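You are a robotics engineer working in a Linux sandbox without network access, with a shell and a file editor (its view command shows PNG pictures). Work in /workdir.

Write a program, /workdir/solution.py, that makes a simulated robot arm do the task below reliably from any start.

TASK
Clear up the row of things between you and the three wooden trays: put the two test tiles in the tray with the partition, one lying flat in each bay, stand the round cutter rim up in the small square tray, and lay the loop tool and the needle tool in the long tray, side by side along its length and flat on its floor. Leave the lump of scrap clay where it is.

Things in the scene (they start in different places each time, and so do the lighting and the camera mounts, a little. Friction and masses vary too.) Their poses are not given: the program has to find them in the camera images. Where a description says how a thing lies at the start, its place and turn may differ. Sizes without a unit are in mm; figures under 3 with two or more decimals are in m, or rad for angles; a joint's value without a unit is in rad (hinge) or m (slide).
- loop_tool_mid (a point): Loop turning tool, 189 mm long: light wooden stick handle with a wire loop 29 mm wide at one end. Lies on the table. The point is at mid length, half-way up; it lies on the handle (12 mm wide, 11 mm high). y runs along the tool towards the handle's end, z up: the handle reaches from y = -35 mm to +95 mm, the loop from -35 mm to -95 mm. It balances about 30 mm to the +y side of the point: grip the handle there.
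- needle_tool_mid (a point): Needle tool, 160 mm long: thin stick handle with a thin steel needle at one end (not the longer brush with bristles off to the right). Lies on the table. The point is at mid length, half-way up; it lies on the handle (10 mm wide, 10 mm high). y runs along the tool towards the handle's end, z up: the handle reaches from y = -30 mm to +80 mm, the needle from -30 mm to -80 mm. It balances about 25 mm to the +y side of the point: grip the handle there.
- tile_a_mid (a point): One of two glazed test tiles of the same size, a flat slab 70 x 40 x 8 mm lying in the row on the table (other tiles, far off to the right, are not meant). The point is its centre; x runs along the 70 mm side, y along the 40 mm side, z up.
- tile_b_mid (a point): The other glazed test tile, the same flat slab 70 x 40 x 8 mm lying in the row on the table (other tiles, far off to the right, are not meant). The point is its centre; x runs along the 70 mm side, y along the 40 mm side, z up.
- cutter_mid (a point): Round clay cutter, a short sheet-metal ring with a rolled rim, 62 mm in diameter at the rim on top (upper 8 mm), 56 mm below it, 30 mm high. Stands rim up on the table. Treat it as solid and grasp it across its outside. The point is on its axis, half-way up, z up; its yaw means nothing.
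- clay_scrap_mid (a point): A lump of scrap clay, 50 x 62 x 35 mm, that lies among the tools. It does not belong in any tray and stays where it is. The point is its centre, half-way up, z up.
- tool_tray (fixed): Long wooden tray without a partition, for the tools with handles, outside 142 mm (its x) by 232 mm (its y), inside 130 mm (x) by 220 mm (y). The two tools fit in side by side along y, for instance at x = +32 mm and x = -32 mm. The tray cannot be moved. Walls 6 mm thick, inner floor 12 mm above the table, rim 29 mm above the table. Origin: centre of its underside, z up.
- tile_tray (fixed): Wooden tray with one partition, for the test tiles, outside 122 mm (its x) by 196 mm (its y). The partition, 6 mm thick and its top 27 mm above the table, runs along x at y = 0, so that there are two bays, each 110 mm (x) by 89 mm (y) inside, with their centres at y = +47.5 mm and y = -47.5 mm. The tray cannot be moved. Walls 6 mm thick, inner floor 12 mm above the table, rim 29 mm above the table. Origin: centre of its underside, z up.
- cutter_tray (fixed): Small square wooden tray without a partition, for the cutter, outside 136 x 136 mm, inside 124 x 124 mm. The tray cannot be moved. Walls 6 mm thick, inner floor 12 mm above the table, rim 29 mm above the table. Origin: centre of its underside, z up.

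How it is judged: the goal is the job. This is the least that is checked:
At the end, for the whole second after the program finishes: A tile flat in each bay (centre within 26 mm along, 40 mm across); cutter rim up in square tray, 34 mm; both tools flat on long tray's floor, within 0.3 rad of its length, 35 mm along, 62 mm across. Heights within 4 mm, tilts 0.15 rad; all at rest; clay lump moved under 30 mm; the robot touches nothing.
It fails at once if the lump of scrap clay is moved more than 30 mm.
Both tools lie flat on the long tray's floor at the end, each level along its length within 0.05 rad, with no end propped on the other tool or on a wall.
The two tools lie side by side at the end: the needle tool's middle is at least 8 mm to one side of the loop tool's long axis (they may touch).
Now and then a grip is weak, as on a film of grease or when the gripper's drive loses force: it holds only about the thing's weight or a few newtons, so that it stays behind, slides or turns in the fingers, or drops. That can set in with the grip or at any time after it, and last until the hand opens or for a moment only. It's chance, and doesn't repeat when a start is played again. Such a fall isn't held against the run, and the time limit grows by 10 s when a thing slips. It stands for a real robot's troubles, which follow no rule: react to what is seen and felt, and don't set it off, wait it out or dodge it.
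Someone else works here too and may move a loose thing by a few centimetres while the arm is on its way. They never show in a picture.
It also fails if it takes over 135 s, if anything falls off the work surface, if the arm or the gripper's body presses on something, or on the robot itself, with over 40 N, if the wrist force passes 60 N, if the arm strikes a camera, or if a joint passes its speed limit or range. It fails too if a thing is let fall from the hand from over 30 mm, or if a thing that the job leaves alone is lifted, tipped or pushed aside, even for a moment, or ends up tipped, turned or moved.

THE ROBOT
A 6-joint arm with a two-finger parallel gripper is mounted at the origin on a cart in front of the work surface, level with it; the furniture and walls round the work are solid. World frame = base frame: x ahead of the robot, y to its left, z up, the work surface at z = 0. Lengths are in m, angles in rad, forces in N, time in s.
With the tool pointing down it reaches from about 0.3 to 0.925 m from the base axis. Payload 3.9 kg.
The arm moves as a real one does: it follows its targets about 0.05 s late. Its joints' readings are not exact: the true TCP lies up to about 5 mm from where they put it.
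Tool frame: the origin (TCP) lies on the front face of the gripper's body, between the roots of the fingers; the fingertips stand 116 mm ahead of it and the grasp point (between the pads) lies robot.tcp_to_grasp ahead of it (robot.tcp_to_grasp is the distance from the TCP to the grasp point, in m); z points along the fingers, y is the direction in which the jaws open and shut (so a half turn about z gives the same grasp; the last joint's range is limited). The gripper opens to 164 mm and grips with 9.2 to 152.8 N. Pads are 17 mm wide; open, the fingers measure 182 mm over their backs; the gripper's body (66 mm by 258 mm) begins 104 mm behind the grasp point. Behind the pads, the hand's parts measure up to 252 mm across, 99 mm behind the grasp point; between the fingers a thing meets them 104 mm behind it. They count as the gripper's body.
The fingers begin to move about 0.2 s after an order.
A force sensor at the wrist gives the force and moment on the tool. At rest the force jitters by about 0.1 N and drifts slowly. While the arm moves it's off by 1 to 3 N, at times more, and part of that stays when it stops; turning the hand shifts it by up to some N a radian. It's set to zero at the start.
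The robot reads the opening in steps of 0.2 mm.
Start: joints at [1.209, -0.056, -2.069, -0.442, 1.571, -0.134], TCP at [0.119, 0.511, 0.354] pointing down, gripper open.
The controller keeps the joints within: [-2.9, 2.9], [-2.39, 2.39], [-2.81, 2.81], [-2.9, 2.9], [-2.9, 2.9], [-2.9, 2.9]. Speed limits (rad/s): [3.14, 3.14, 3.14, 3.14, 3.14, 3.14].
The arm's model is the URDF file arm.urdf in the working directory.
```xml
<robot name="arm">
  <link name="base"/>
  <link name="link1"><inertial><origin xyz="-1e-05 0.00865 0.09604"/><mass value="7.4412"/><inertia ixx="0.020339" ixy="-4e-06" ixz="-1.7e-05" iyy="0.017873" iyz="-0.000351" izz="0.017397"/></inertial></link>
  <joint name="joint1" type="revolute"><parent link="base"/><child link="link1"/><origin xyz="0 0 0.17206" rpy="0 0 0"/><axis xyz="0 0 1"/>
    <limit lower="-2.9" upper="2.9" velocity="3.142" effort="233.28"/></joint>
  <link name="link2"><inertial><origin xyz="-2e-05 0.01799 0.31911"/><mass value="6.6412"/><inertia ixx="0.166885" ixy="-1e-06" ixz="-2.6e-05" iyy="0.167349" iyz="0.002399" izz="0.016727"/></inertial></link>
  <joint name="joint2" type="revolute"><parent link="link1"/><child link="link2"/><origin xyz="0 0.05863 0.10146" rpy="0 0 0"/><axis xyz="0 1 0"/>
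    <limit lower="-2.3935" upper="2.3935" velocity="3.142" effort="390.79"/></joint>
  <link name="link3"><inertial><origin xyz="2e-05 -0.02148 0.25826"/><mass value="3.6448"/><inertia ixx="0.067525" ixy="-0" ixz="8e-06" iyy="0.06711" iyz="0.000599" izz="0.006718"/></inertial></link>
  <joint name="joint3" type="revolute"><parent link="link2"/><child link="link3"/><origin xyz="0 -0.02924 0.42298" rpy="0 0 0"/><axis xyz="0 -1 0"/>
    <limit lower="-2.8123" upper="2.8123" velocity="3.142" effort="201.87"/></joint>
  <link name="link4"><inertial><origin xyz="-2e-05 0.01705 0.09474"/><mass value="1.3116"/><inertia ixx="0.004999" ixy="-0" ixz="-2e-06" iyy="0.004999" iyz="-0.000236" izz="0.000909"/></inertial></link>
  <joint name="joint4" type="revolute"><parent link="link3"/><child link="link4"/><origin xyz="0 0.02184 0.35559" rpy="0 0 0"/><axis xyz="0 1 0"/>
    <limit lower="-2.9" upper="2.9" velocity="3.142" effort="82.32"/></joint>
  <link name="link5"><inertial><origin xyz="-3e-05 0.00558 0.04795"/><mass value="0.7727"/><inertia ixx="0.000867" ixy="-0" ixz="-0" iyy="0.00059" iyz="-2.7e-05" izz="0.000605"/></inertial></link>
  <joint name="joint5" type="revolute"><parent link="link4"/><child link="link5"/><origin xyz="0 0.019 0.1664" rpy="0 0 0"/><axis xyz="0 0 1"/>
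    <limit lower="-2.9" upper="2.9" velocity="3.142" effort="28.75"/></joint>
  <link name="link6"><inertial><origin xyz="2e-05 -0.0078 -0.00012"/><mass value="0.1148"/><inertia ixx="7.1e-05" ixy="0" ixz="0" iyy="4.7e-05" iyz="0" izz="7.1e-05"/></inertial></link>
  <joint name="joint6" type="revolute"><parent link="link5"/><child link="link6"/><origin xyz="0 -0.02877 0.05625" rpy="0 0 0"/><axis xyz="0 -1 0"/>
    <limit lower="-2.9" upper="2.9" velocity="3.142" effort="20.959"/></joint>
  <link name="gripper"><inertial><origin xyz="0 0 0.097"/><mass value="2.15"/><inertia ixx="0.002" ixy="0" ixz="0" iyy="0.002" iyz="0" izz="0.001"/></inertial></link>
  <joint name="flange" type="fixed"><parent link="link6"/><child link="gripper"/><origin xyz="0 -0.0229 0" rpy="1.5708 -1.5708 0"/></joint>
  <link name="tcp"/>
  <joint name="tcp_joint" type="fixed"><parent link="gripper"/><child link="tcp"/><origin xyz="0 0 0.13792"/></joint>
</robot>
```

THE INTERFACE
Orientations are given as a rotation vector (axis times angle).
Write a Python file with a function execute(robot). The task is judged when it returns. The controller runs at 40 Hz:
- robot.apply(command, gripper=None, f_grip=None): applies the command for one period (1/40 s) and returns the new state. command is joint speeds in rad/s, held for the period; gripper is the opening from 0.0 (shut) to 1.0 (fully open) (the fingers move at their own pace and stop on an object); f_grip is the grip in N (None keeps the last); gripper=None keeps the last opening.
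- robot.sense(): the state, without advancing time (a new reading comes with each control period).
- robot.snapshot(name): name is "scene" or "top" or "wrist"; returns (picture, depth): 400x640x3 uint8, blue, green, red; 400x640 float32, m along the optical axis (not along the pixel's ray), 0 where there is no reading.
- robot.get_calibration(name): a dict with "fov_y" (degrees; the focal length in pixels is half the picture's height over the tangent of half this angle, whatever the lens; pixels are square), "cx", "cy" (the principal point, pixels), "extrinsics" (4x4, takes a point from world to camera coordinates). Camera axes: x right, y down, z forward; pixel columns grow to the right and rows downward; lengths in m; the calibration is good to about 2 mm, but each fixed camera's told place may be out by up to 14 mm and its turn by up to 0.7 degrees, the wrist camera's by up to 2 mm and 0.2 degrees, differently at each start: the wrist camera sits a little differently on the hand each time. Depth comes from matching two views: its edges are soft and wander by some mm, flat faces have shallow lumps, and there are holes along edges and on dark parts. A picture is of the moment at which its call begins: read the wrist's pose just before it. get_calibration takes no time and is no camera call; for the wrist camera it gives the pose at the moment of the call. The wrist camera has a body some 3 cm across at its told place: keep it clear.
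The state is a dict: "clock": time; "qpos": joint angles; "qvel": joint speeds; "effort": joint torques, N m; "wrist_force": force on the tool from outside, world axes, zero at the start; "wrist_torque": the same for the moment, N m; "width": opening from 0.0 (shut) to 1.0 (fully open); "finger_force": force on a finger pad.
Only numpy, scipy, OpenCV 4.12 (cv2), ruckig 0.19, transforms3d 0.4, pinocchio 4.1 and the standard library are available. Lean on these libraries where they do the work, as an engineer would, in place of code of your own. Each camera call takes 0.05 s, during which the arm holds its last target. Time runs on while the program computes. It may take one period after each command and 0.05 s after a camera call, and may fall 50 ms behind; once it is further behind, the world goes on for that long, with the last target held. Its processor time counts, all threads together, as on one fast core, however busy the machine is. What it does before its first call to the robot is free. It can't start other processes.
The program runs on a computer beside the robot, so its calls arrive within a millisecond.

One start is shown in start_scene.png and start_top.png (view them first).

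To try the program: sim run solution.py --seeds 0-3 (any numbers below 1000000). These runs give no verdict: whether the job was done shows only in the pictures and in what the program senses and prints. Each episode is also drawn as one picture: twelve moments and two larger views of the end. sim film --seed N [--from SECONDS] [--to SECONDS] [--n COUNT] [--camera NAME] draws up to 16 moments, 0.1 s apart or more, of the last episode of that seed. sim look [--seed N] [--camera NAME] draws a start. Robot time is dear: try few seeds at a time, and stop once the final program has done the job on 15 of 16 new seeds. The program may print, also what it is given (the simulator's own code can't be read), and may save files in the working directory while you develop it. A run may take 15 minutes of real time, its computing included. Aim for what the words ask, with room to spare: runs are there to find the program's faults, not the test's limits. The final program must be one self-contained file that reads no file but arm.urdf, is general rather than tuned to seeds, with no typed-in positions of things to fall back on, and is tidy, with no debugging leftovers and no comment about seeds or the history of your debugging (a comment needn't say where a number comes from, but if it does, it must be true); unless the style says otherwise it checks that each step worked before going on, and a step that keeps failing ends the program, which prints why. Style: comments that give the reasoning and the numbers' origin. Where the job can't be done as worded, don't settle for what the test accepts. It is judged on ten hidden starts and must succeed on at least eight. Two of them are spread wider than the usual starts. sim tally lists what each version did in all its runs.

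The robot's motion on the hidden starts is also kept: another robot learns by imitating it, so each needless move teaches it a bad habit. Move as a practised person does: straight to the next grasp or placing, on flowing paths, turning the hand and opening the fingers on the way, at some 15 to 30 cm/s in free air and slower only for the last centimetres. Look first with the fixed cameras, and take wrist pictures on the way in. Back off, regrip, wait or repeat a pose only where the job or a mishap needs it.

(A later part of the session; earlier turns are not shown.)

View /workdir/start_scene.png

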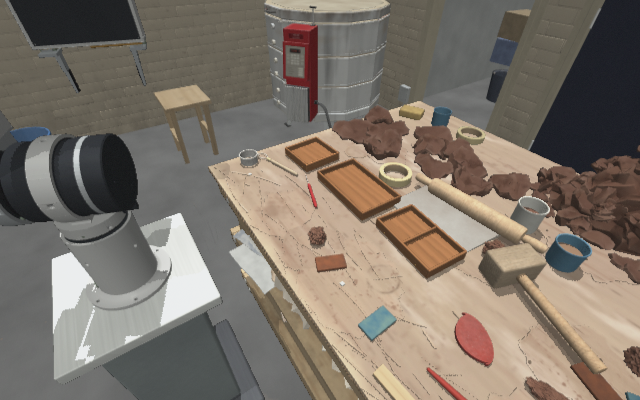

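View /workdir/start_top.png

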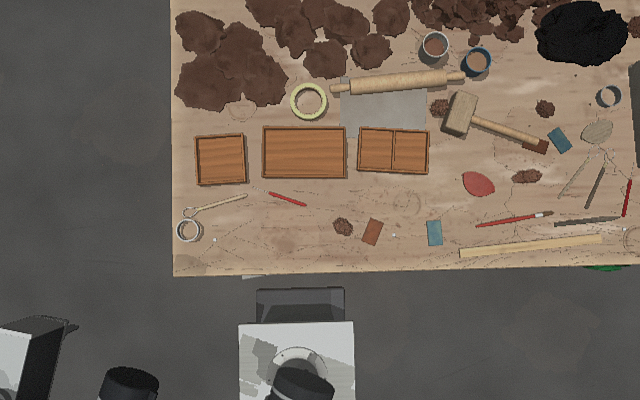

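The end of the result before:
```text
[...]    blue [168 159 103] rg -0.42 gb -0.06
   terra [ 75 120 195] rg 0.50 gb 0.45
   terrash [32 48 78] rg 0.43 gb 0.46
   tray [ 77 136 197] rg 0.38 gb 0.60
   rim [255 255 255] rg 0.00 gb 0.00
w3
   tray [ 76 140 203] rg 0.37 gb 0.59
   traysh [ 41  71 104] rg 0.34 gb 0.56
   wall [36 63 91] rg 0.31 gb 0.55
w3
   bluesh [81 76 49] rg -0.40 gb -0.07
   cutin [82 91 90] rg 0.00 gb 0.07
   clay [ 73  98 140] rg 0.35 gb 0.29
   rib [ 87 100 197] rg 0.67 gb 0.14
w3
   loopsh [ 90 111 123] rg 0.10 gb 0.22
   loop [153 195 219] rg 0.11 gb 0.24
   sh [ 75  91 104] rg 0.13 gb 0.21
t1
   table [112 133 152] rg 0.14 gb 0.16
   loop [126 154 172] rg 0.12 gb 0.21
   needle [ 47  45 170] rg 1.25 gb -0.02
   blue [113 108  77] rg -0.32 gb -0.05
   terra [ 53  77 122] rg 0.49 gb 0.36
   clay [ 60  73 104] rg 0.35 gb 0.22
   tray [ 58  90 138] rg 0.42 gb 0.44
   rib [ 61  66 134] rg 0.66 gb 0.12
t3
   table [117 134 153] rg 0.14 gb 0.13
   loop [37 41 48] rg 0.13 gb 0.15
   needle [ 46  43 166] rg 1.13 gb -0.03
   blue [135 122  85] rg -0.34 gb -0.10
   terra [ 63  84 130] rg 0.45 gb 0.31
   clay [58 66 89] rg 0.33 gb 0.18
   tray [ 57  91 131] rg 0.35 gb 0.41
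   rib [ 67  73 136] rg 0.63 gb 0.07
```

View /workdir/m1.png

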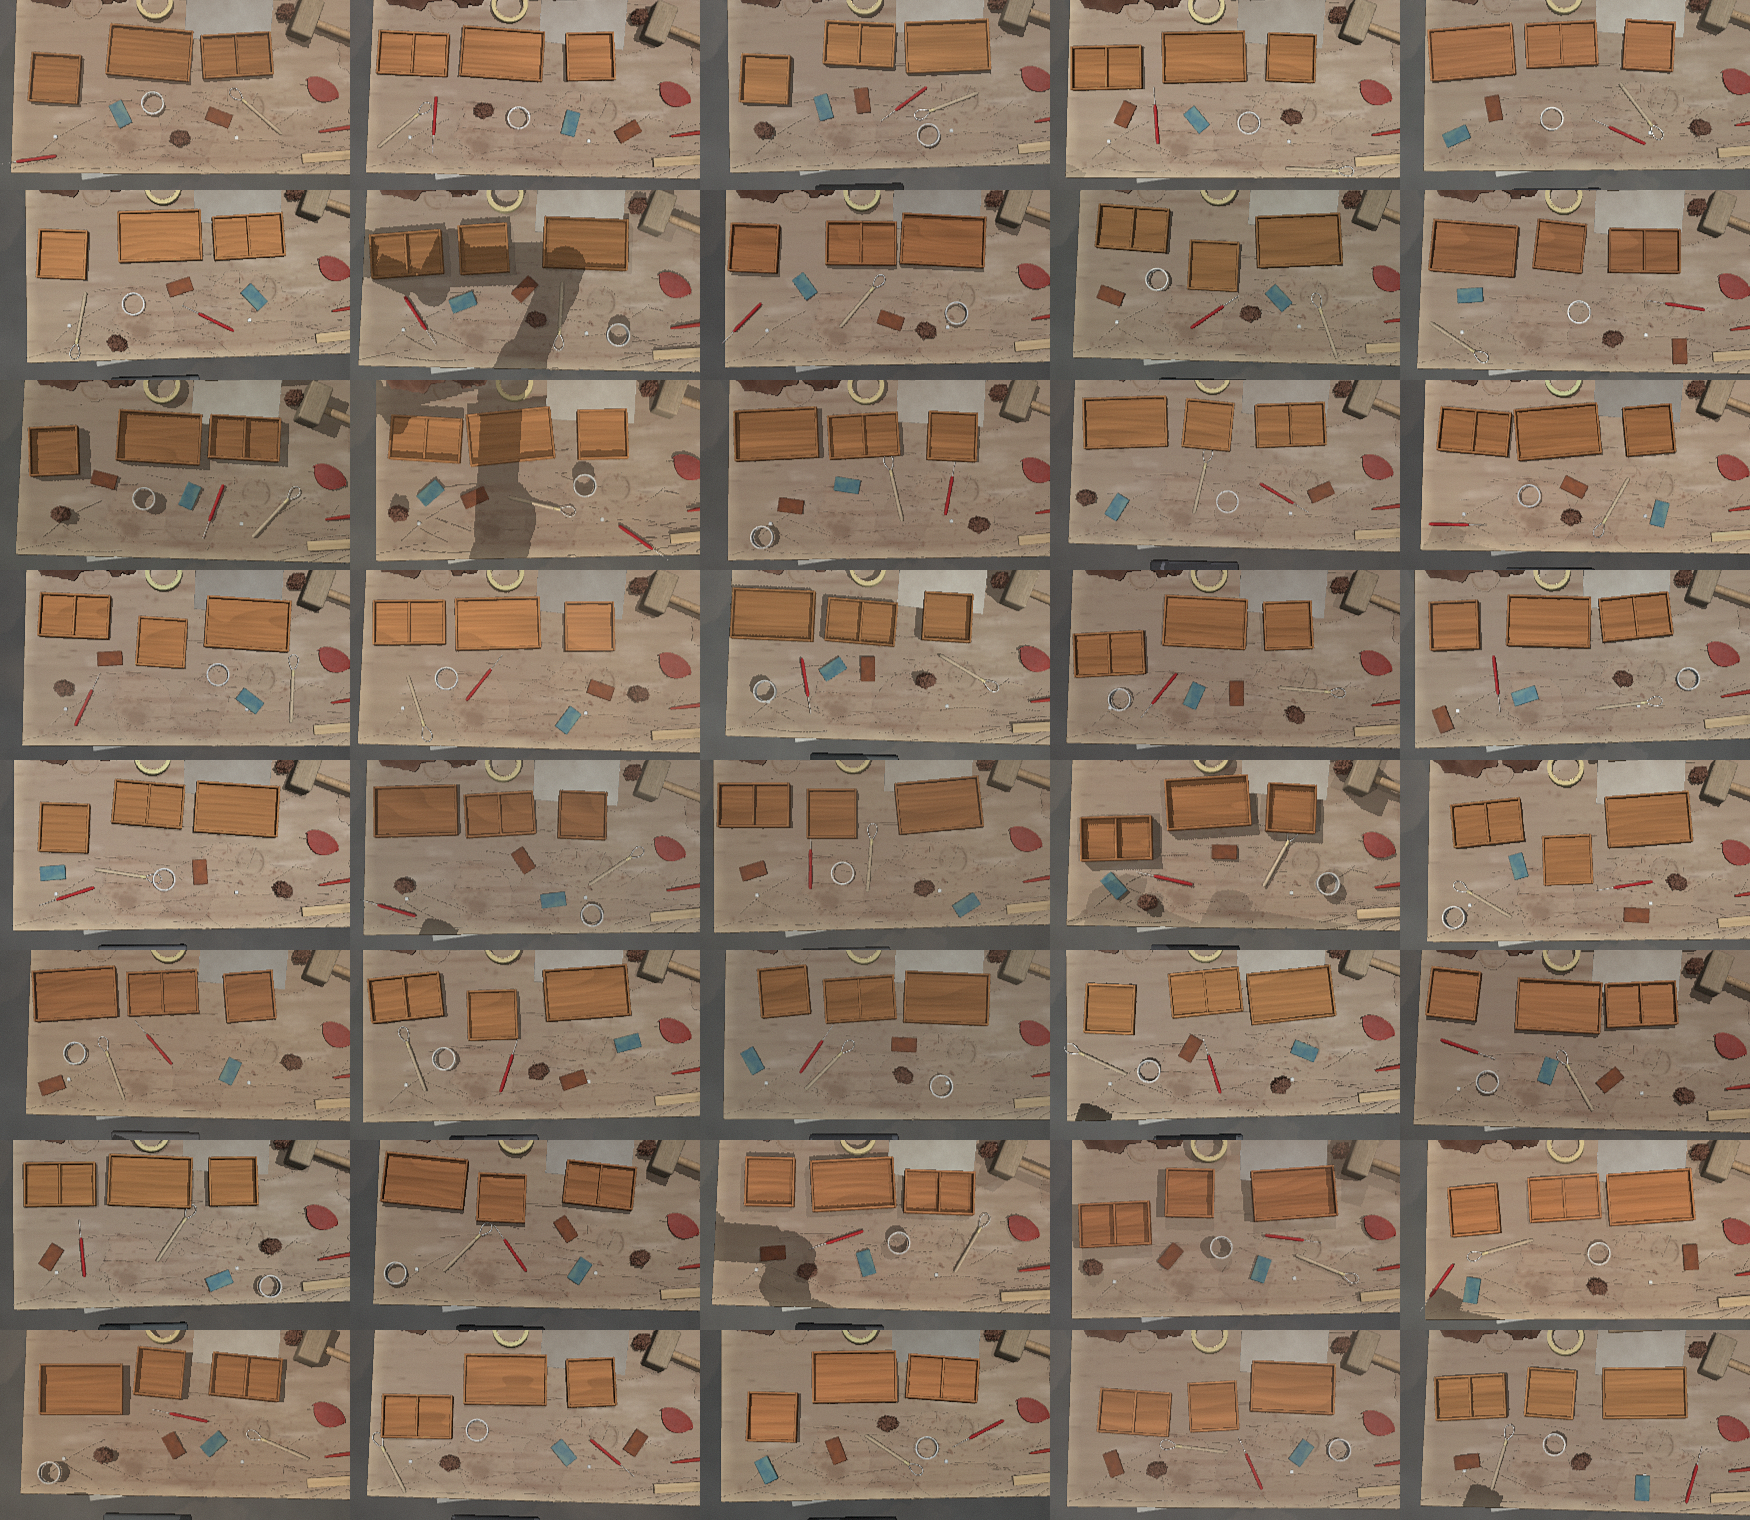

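```bash
cd /workdir; cat > solution.py <<'E'
"""Clear the row of pottery things into the three trays.

The top camera gives a first map, good to 2 or 3 cm.  Wrist pictures taken on the way
in make each grasp and placing good to a millimetre or two; as that camera rides on
the hand, the error of the joint readings drops out.  A picture on the way out checks
the result, and whatever slipped or lies wrong is found and picked up again.

Units are m, rad, N and s.  A pose on the table is (x, y, yaw).  The hand always points
down: its yaw is that of the tool's x axis, its z that of the fingertips.
"""
from dataclasses import dataclass

import cv2
import numpy as np
import pinocchio as pin
from ruckig import InputParameter, OutputParameter, Ruckig, Synchronization

cv2.setNumThreads(1)            # processor time counts for all threads together

# ---- From the task description ----
DT = 1 / 40
TIME_LIMIT = 135.0
TIP = 0.116                     # TCP to fingertips
STROKE = 0.164                  # full opening
FINGER_DELAY = 0.2
PAD = 0.017                     # width of a finger
WALL, FLOOR, RIM = 0.006, 0.012, 0.029
BAY_OFFSET, LANE_OFFSET = 0.0475, 0.032

# ---- Choices ----
FINGER = 0.011                  # 9 mm thick by the data, about 11 mm in wrist pictures
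# Where the middles of the row's things and of the trays are looked for.  It reaches
# past the table's near and left edges, and ends short of the look-alikes on the right.
ZONE = np.array([[0.22, -0.52], [0.78, 0.46]])
LOOK_Z = 0.12                   # from here the wrist camera sees a whole handle below it
CARRY_Z = 0.068                 # clears the tallest thing (cutter in its tray, 42 mm) by 18 mm
CLEAR_Z = 0.052                 # empty fingers may still move sideways at this height
SPEED, TURN_SPEED = 0.28, 1.7   # in free air; the turn leaves joint 6 room for joint 1's share
WRIST_RANGE = 2.7               # joint 6 is planned to stay 0.2 rad inside its limit
GRIP, LIGHT_GRIP = 30.0, 10.0   # ample for things this light; the light one lets them pivot
TOUCH = 6.0                     # twice the force sensor's usual error in motion
ATTEMPTS = 5                    # per thing


class Mishap(Exception):
    """A step did not work, and may be tried again."""


class GiveUp(Exception):
    """The job cannot be finished."""


# ======================================================================== geometry

def wrap(angle, period=2 * np.pi):
    return (angle + period / 2) % period - period / 2


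def rotation(yaw):
    c, s = np.cos(yaw), np.sin(yaw)
    return np.array([[c, -s], [s, c]])


def to_world(pose, local):
    return np.asarray(local) @ rotation(pose[2]).T + pose[:2]


def to_local(pose, xy):
    return (np.asarray(xy) - pose[:2]) @ rotation(pose[2])


def ramp(value, zero, one):
    """A soft threshold: 0 at `zero`, 1 at `one`."""
    return np.clip((value - zero) / (one - zero), 0, 1)


def box(u, v, length, width, cell):
    """How much of the cell at (u, v) a centred rectangle covers."""
    return (ramp(length / 2 - abs(u), -cell / 2, cell / 2)
            * ramp(width / 2 - abs(v), -cell / 2, cell / 2))


@dataclass(eq=False)
class Tray:
    name: str
    length: float               # outside, along the tray's x
    width: float                # outside, along the tray's y
    partition: bool = False
    pose: np.ndarray = None
    seen_close: bool = False    # the pose comes from the wrist camera
    symmetry = np.pi

    def template(self, u, v, cell):
        """The wall tops, and the lower strips on either side of them."""
        def walls(extra):
            ring = (box(u, v, self.length + 2 * extra, self.width + 2 * extra, cell)
                    - box(u, v, self.length - 2 * (WALL + extra),
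                          self.width - 2 * (WALL + extra), cell))
            if self.partition:
                ring = np.maximum(ring, box(u, v, self.length, WALL + 2 * extra, cell))
            return ring
        tops = walls(0.0)
        return tops, walls(0.008) - tops

    def covers(self, xy, margin=0.0):
        half = np.array([self.length, self.width]) / 2 + margin
        return np.all(abs(to_local(self.pose, xy)) < half, axis=-1)


@dataclass(eq=False)
class Thing:
    """A loose thing.  For a tool, sizes and pose are those of its handle, whose middle
    is also where it balances; `wire` is the length that sticks out beyond one end."""
    name: str
    kind: str                   # "tile", "tool" or "cutter"
    colour: str
    length: float
    width: float
    height: float
    tray: Tray
    wire: float = 0.0
    wire_width: float = 0.0
    pose: np.ndarray = None
    seen_close: bool = False
    bottom: float = 0.0         # of its middle, above the table
    slope: tuple = (0.0, 0.0)   # of its top, along and across
    wire_vote: float = 0.0      # above 0: the wire points along the pose's yaw
    placed: bool = False
    lost: bool = False
    attempts: int = 0

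    @property
    def symmetry(self):
        return 0.0 if self.kind == "cutter" else np.pi

    def template(self, u, v, cell):
        """What is seen of it from above, and the free strip around that."""
        if self.kind == "cutter":
            off_rim = abs(np.hypot(u, v) - (self.width / 2 - 0.002))
            rim = ramp(off_rim, 0.0025 + cell / 2, 0.0025 - cell / 2)
            return rim, ramp(off_rim, 0.011 + cell / 2, 0.011 - cell / 2) - rim
        body = box(u, v, self.length, self.width, cell)
        return body, box(u, v, self.length + 0.02, self.width + 0.014, cell) - body

    @property
    def middle_offset(self):
        """From the handle's middle to that of the whole thing, along the pose's yaw."""
        return np.copysign(self.wire / 2, self.wire_vote)


def make_job():
    tools = Tray("long tray", 0.142, 0.232)
    tiles = Tray("tile tray", 0.122, 0.196, partition=True)
    square = Tray("square tray", 0.136, 0.136)
    return [tools, tiles, square], [
        Thing("blue tile", "tile", "blue", 0.070, 0.040, 0.008, tiles),
        Thing("brown tile", "tile", "terracotta", 0.070, 0.040, 0.008, tiles),
        Thing("cutter", "cutter", "pale", 0.062, 0.062, 0.030, square),
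        Thing("needle tool", "tool", "red", 0.110, 0.010, 0.010, tools, 0.050, 0.002),
        Thing("loop tool", "tool", "pale", 0.130, 0.012, 0.011, tools, 0.060, 0.029)]


# ====================================================================== perception

def colour_match(colour, rg, gb):
    """0 to 1, from log(R/G) and log(G/B) less the table's; shade leaves these alone.

    Read off sample pictures: needle handle (1.1, -0.15), blue tile (-0.5, -0.2), brown
    tile (0.33, 0.2), trays (0.27, 0.35), clay (0.2, 0.07), loop handle (-0.03, 0.04),
    cutter (-0.13, -0.12)."""
    if colour == "red":
        return ramp(rg - gb, 0.45, 0.75)
    if colour == "blue":
        return ramp(rg, -0.22, -0.34)
    if colour == "terracotta":
        return (ramp(rg, 0.13, 0.22) * ramp(gb, 0.06, 0.14) * ramp(rg - gb, -0.02, 0.05))
    if colour == "wood":
        return ramp(gb, 0.08, 0.18) * ramp(rg - gb, 0.16, 0.06)
    return ramp(abs(rg + 0.07), 0.26, 0.18) * ramp(gb, 0.24, 0.16)


class Grid:
    """Square cells on the table; an array on it is indexed [y, x]."""

    def __init__(self, low, high, cell):
        self.low, self.cell = np.asarray(low, float), cell
        self.nx, self.ny = np.ceil((np.asarray(high) - low) / cell).astype(int) + 1

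    def centres(self):
        return self.low + self.cell * np.dstack(np.meshgrid(np.arange(self.nx), np.arange(self.ny)))


def peak_offset(before, at, after):
    """Where the parabola through three samples peaks, in steps from the middle one."""
    bend = before - 2 * at + after
    return float(np.clip(0.5 * (before - after) / bend, -0.5, 0.5)) if bend < 0 else 0.0


def template_radius(shape):
    return np.hypot(shape.length, shape.width) / 2 + 0.012


def fit_template(shape, grid, evidence, angles, allowed, surround):
    """Slide the shape's template over a map of evidence (1 for, -1 against, 0 unseen).

    `allowed` marks the cells that may hold the middle, and `surround` weighs the strip
    round the shape against the shape itself.  Returns the best pose and its score."""
    n = int(template_radius(shape) / grid.cell)
    x, y = np.meshgrid(*[np.arange(-n, n + 1, dtype=np.float32) * np.float32(grid.cell)] * 2)
    padded = cv2.copyMakeBorder(evidence.astype(np.float32), *[n + 1] * 4, cv2.BORDER_CONSTANT)

    def attempt(angle, col, row, cols, rows):
        c, s = float(np.cos(angle)), float(np.sin(angle))
        inside, around = shape.template(c * x + s * y, c * y - s * x, grid.cell)
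        kernel = inside / inside.sum() - surround * around / around.sum()
        scores = cv2.matchTemplate(padded[row:row + rows + 2 * n + 2, col:col + cols + 2 * n + 2],
                                   kernel.astype(np.float32), cv2.TM_CCORR)
        mask = allowed[row:row + rows, col:col + cols]
        _, score, _, (i, j) = cv2.minMaxLoc(scores[1:-1, 1:-1], mask)
        shift = peak_offset(*scores[j + 1, i:i + 3]), peak_offset(*scores[j:j + 3, i + 1])
        return score, angle, np.array([col + i, row + j]), shift

    allowed = allowed.astype(np.uint8)
    if not allowed.any():
        return None, 0.0
    window = cv2.boundingRect(allowed)
    best = max((attempt(angle, *window) for angle in angles), key=lambda fit: fit[0])
    # Halve the angle step three times, staying next to the best place so far.
    for step in (angles[1] - angles[0]) / np.array([2, 4, 8]) if len(angles) > 1 else ():
        corner = np.maximum(best[2] - 2, 0)
        tries = [attempt(best[1] + turn, *corner, 5, 5) for turn in (-step, step)]
        best = max([best] + tries, key=lambda fit: fit[0])
    score, angle, cell, shift = best
    return np.r_[grid.low + grid.cell * (cell + shift), angle], score / (1 + surround)


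def angles_round(shape, yaw, span):
    """Template angles within `span` of `yaw`; at 0.1 rad a step a handle still overlaps."""
    count = int(np.ceil(min(span, shape.symmetry / 2) / 0.1))
    return yaw + 0.1 * np.arange(-count, count + 1)


class Picture:
    """A snapshot as points in the world, with heights and colours taken against the table's."""

    def __init__(self, image, depth, calibration, table_band):
        self.focal = image.shape[0] / 2 / np.tan(np.radians(calibration["fov_y"]) / 2)
        self.centre = np.array([calibration["cx"], calibration["cy"]])
        self.extrinsics = np.asarray(calibration["extrinsics"])
        depth = cv2.medianBlur(depth, 3)            # fills the one-pixel holes
        self.valid = depth > 0
        rays = [((np.arange(n) - c) / self.focal).astype(np.float32)
                for n, c in zip(depth.shape[::-1], self.centre)]
        self.points = cv2.transform(cv2.merge([depth * rays[0], depth * rays[1][:, None], depth]),
                                    np.linalg.inv(self.extrinsics)[:3])
        self.x, self.y, z = cv2.split(self.points)
        self.logs = cv2.split(cv2.LUT(image, np.log(np.arange(256, dtype=np.float32) + 2)))
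        blue, green, red = self.logs

        sample = np.s_[::5, ::5]
        near = self.valid[sample] & (abs(z[sample]) < table_band)
        if near.sum() < 100:
            raise Mishap("the table is not in view")
        on_table = self._fit_table(self.points[sample][near].astype(float))
        a, b, c = map(float, self.table)
        self.height = z - (a * self.x + b * self.y + c)
        self.rg, self.gb = (ratio - np.median(ratio[sample][near][on_table])
                            for ratio in (red - green, green - blue))

    def _fit_table(self, points):
        """Fit a plane, dropping more of what lies above it: things only add height."""
        design = np.c_[points[:, :2], np.ones(len(points))]
        residual = points[:, 2] - np.percentile(points[:, 2], 35)
        keep = np.ones(len(points), bool)
        for _ in range(6):
            spread = max(1.5 * np.median(abs(residual[keep])), 0.0004)
            keep = (residual < 1.5 * spread) & (residual > -4 * spread)
            self.table = np.linalg.lstsq(design[keep], points[keep, 2], rcond=None)[0]
            residual = points[:, 2] - design @ self.table
        return keep

    def table_z(self, xy):
        return np.asarray(xy) @ self.table[:2] + self.table[2]

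    def sample(self, layer, xy, height):
        """The layer's values where the points `xy` (n, m, 2), at that height, show."""
        world = np.dstack([xy, self.table_z(xy) + height]).astype(np.float32)
        camera = cv2.transform(world, self.extrinsics[:3])
        pixels = camera[..., :2] / camera[..., 2:] * self.focal + self.centre
        return cv2.remap(layer.astype(np.float32), pixels.astype(np.float32), None, cv2.INTER_LINEAR)


def survey(picture, trays, things):
    """Give every tray and thing a first pose from the top camera.

    From there the depth is lumpy by several mm: that shows the tray walls and the
    cutter, while the flat things have to be told by colour."""
    grid = Grid(ZONE[0] - 0.09, ZONE[1] + 0.09, 0.003)
    xy = grid.centres()
    free = np.all((xy > ZONE[0]) & (xy < ZONE[1]), axis=-1)
    uncovered = np.ones(free.shape, bool)
    height = np.where(picture.valid, picture.height, 0)
    rg, gb = (cv2.GaussianBlur(layer, (0, 0), 0.6) for layer in (picture.rg, picture.gb))

    def locate(shape, layer, level, angles):
        evidence = 2 * picture.sample(layer, xy, level) * uncovered - 1
        shape.pose, score = fit_template(shape, grid, evidence, angles, free, surround=1.0)
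        return score

    walls = ramp(height, 0.008, 0.026) * colour_match("wood", rg, gb)
    for tray in trays:          # largest first, so that a small one is not fitted into a large one
        span = np.pi / 4 if tray.length == tray.width else np.pi / 2
        if locate(tray, walls, RIM, angles_round(tray, 0.0, span)) < 0.1:
            raise GiveUp(f"the top camera does not show the {tray.name}")
        free &= ~tray.covers(xy, 0.003)
        uncovered &= ~tray.covers(xy, -0.004 if tray is not trays[-1] else 0.0)

    for thing in things:
        layer = colour_match(thing.colour, rg, gb)
        if thing.kind == "cutter":
            layer = layer * ramp(height, 0.003, 0.016)
        elif thing.colour == "pale":
            # The loop's handle is the table's colour but for a trace more green.
            layer = layer * (0.7 * ramp(gb - rg, -0.02, 0.10) + 0.3 * ramp(height, -0.003, 0.008))
        elif thing.colour == "terracotta":
            layer = layer * ramp(height, 0.022, 0.014)      # the clay lump is brown too, but taller
        score = locate(thing, layer, thing.height, angles_round(thing, 0.0, np.pi / 2))
        thing.lost = score < 0.1


class WristView(Picture):
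    """A wrist picture.  Its depth is good to about 1 mm, so it shows all things in relief."""
    CELL = 0.002

    def __init__(self, image, depth, calibration, tcp, opening):
        super().__init__(image, depth, calibration, table_band=0.009)
        self.hand = np.r_[tcp[:2, 3] + TIP * tcp[:2, 2], np.arctan2(tcp[1, 0], tcp[0, 0])]
        self.tip_height = tcp[2, 3] - TIP - self.table_z(self.hand[:2])
        # Blank out the hand, and the few pixels round it where its edges smear.
        x, y, z = cv2.split(cv2.transform(self.points, np.linalg.inv(tcp)[:3]))
        finger = ((z < TIP + 0.002) & (abs(x) < PAD / 2 + 0.003)
                  & (abs(abs(y) - (opening + FINGER) / 2) < FINGER / 2))
        hand = self.valid & (finger | (z < 0.07))
        self.clear = cv2.dilate(hand.astype(np.uint8), np.ones((9, 9), np.uint8)) == 0
        self.valid &= self.clear

    def patch(self, centre, reach, usable=True):
        """A grid round `centre`, the pixels in it, and a function that averages them by cell."""
        grid = Grid(centre - reach, centre + reach, self.CELL)
        cx, cy = map(float, centre)
        pixels = np.flatnonzero(self.valid & usable & (self.height > -0.01)
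                                & (abs(self.x - cx) < reach) & (abs(self.y - cy) < reach))
        col, row = (np.rint((layer.take(pixels) - low) / grid.cell).astype(int)
                    for layer, low in zip((self.x, self.y), grid.low))
        cells = row * grid.nx + col
        count = np.maximum(np.bincount(cells, minlength=grid.nx * grid.ny), 1)

        def average(values):
            return (np.bincount(cells, values, len(count)) / count).reshape(grid.ny, grid.nx)
        return grid, pixels, average

    def _fit(self, shape, near, radius, span, usable, low, high, colour):
        """Fit the shape to the pixels of that colour that stand over `low` to `high`.

        Returns the pose, the shares of the shape that are seen and that look right, and
        the points (along, across, height) of what looks right."""
        grid, pixels, average = self.patch(near[:2], radius + template_radius(shape), usable)
        x, y, height, rg, gb = (layer.take(pixels) for layer in
                                (self.x, self.y, self.height, self.rg, self.gb))
        match = ramp(height, low, high) * colour_match(colour, rg, gb)
        evidence = average(2 * match - 1)
        xy = grid.centres()
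        allowed = ((np.hypot(*(xy - near[:2]).transpose(2, 0, 1)) < radius)
                   & (xy[..., 1] > ZONE[0, 1]))
        # With little weight on the surround, a shape that is half hidden is pinned by its seen end.
        pose, _ = fit_template(shape, grid, evidence, angles_round(shape, near[2], span),
                               allowed, surround=0.5)
        if pose is None:
            return None, 0.0, 0.0, None
        inside, around = shape.template(*to_local(pose, xy).transpose(2, 0, 1), grid.cell)
        seen = inside[evidence != 0].sum() / inside.sum()
        right = (inside[evidence > 0].sum() / inside.sum()
                 - around[evidence > 0].sum() / around.sum())
        good = match > 0.5
        return pose, seen, right, np.c_[to_local(pose, np.c_[x[good], y[good]]), height[good]]

    def find_tray(self, tray):
        """The tray's pose from its wall tops, or None if too little of them is seen."""
        usable = self.height < RIM + 0.008          # leaves out what the hand carries
        pose, seen, right, _ = self._fit(tray, tray.pose, 0.016 if tray.seen_close else 0.045, 0.1,
                                         usable, FLOOR + 0.005, RIM - 0.005, "wood")
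        return pose if seen > 0.3 and right > 0.4 * seen else None

    def find_thing(self, thing, near, radius, span, held=False):
        """(pose, bottom, slope) of the thing within `radius` and `span` of `near`, or None."""
        low, high = (0.012, 0.020) if thing.kind == "cutter" else (0.0025, 0.0055)
        if held:
            low, high = self.tip_height - 0.025, self.tip_height - 0.020
        pose, seen, right, points = self._fit(thing, near, radius, span, True, low, high, thing.colour)
        if seen < 0.3 or right < 0.45 * seen:
            return None
        return (pose, *self._attitude(thing, points))

    @staticmethod
    def _attitude(thing, points):
        """The height of the thing's underside at its middle, and the slopes of its top."""
        u, v, height = points.T
        if thing.kind == "cutter":      # the rim's crest in each of 12 sectors
            on = abs(np.hypot(u, v) - thing.width / 2) < 0.007
            part = np.floor(np.arctan2(v, u) * 6 / np.pi)
        elif thing.kind == "tool":      # the handle's crest every 12 mm, short of its tapered ends
            on = (abs(u) < thing.length / 2 - 0.010) & (abs(v) < thing.width / 2)
            part = np.floor(u / 0.012)
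        else:                           # the face in 12 mm patches, short of its soft edges
            on = (abs(u) < thing.length / 2 - 0.005) & (abs(v) < thing.width / 2 - 0.005)
            part = np.floor(u / 0.012) * 10 + np.floor(v / 0.012)
        crest = []
        for label in np.unique(part[on]):
            group = points[on & (part == label)]
            if len(group) >= 12:
                crest.append(group[group[:, 2] >= np.percentile(group[:, 2], 70)].mean(axis=0))
        if len(crest) < 3:
            return np.median(height) - thing.height, (0.0, 0.0)
        u, v, height = np.transpose(crest)
        design = np.c_[np.ones(len(u)), u, v * (thing.kind != "tool")]
        top, along, across = np.linalg.lstsq(design, height, rcond=None)[0]
        return top - thing.height, (along, across)

    def wire_vote(self, thing, pose, bottom, slope):
        """Above 0 if the wire is at the handle's forward end, below if at the other.

        Depth hardly resolves a wire; it shows as a line that is brighter or greyer than
        what is beside it.  An end seen to be bare speaks for the other end."""
        blue, _, red = self.logs
        line = np.maximum(*(cv2.morphologyEx(layer, cv2.MORPH_TOPHAT, np.ones((5, 5), np.uint8))
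                            for layer in (0.7 * blue, blue - red)))
        along = thing.length / 2 + np.arange(0.006, 0.8 * thing.wire, 0.001)
        across = np.arange(-1, 1.01, 0.001 / (thing.wire_width / 2 + 0.003)) * (thing.wire_width / 2 + 0.003)
        vote = 0.0
        for end in (1, -1):
            local = np.dstack(np.meshgrid(end * along, across))
            where = to_world(pose, local), bottom + thing.height / 2 + slope[0] * local[..., 0]
            seen = self.sample(self.clear, *where).min(axis=0) > 0.99
            hit = self.sample(line, *where).max(axis=0) > 0.13
            vote += end * (hit[seen] - 0.45).sum() / len(along)
        return vote
E
cat > t1.py <<'E'
import pickle,glob,cv2,time,os,numpy as np
import solution as S
ft=S.fit_template; log=[]
def ft2(shape,grid,ev,ang,allowed,surround):
    p,s=ft(shape,grid,ev,ang,allowed,surround)
    a2=allowed&(np.linalg.norm(grid.centres()-p[:2],axis=-1)>.09)
    log.append(f'{shape.name[:6]} {s:.2f}/{ft(shape,grid,ev,ang,a2,surround)[1]:.2f}'); return p,s
def draw(im,pic,sh,z,k=1,off=(0,0)):
    c=S.to_world(sh.pose,np.array([[1,1],[1,-1],[-1,-1],[-1,1]])*[sh.length/2,sh.width/2])
    w=np.c_[c,pic.table_z(c)+z,np.ones(4)]@pic.extrinsics[:3].T; px=w[:,:2]/w[:,2:]*pic.focal+pic.centre
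    cv2.polylines(im,[(((px-off+.5)*k-.5)*16).astype('i4')],True,(0,255,0),1,cv2.LINE_AA,4)
if __name__=='__main__':
  out=[]
  for fn in sorted(glob.glob('data/[sf]_*')):
    (im,dep),c=pickle.load(open(fn,'rb'))['top']
    S.fit_template=ft; t=time.process_time(); pic=S.Picture(im,dep,c,.03); tr,th=S.make_job(); S.survey(pic,tr,th); t=time.process_time()-t
    S.fit_template=ft2; log.clear(); S.survey(pic,tr,th); print(f'{t:.2f}',*log)
    im=cv2.resize(im[100:290,150:500],None,fx=1.6,fy=1.6)
    for s in tr+th: draw(im,pic,s,getattr(s,'height',.029),1.6,(150,100))
    out.append(im)
  cv2.imwrite('m.png',np.vstack([np.hstack(out[i:i+3]) for i in range(0,15,3)]))
E
python3 t1.py
```

View /workdir/m.png

```text
0.24 long t 0.20/0.19 tile t 0.23/0.17 square 0.26/0.13 blue t 0.87/0.01 brown  0.87/0.06 cutter 0.31/0.19 needle 0.72/0.42 loop t 0.36/0.27
0.22 long t 0.24/0.12 tile t 0.20/0.13 square 0.28/0.13 blue t 0.87/0.01 brown  0.84/0.00 cutter 0.28/0.27 needle 0.73/0.23 loop t 0.32/0.27
0.23 long t 0.21/0.15 tile t 0.25/0.15 square 0.28/0.11 blue t 0.88/0.02 brown  0.86/0.01 cutter 0.27/0.24 needle 0.75/0.33 loop t 0.36/0.27
0.24 long t 0.28/0.12 tile t 0.22/0.14 square 0.27/0.13 blue t 0.87/0.02 brown  0.82/0.00 cutter 0.28/0.21 needle 0.67/0.29 loop t 0.34/0.29
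0.23 long t 0.22/0.11 tile t 0.20/0.14 square 0.24/0.11 blue t 0.87/0.00 brown  0.75/0.04 cutter 0.33/0.24 needle 0.65/0.33 loop t 0.28/0.27
0.24 long t 0.22/0.12 tile t 0.18/0.12 square 0.27/0.09 blue t 0.85/0.01 brown  0.87/0.01 cutter 0.27/0.23 needle 0.73/0.38 loop t 0.28/0.27
0.22 long t 0.26/0.14 tile t 0.28/0.17 square 0.28/0.12 blue t 0.85/0.00 brown  0.77/0.01 cutter 0.31/0.19 needle 0.64/0.26 loop t 0.35/0.28
0.23 long t 0.28/0.13 tile t 0.19/0.13 square 0.24/0.13 blue t 0.86/0.01 brown  0.84/0.00 cutter 0.29/0.25 needle 0.73/0.42 loop t 0.35/0.30
0.25 long t 0.29/0.14 tile t 0.22/0.14 square 0.20/0.10 blue t 0.83/0.00 brown  0.72/0.01 cutter 0.31/0.19 needle 0.62/0.24 loop t 0.37/0.31
0.24 long t 0.25/0.17 tile t 0.30/0.20 square 0.29/0.11 blue t 0.87/0.00 brown  0.73/0.00 cutter 0.33/0.21 needle 0.71/0.25 loop t 0.39/0.28
0.24 long t 0.19/0.15 tile t 0.25/0.15 square 0.27/0.10 blue t 0.88/0.01 brown  0.86/0.02 cutter 0.25/0.23 needle 0.71/0.25 loop t 0.35/0.26
0.24 long t 0.24/0.14 tile t 0.25/0.16 square 0.29/0.17 blue t 0.91/0.02 brown  0.84/0.01 cutter 0.25/0.23 needle 0.75/0.38 loop t 0.29/0.27
0.23 long t 0.27/0.17 tile t 0.23/0.17 square 0.26/0.15 blue t 0.86/0.00 brown  0.87/0.01 cutter 0.31/0.26 needle 0.66/0.42 loop t 0.30/0.28
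0.23 long t 0.26/0.12 tile t 0.27/0.16 square 0.24/0.12 blue t 0.87/0.01 brown  0.83/0.04 cutter 0.29/0.20 needle 0.74/0.09 loop t 0.30/0.24
0.23 long t 0.25/0.13 tile t 0.27/0.17 square 0.25/0.11 blue t 0.82/0.00 brown  0.77/0.02 cutter 0.32/0.22 needle 0.72/0.40 loop t 0.31/0.29
```

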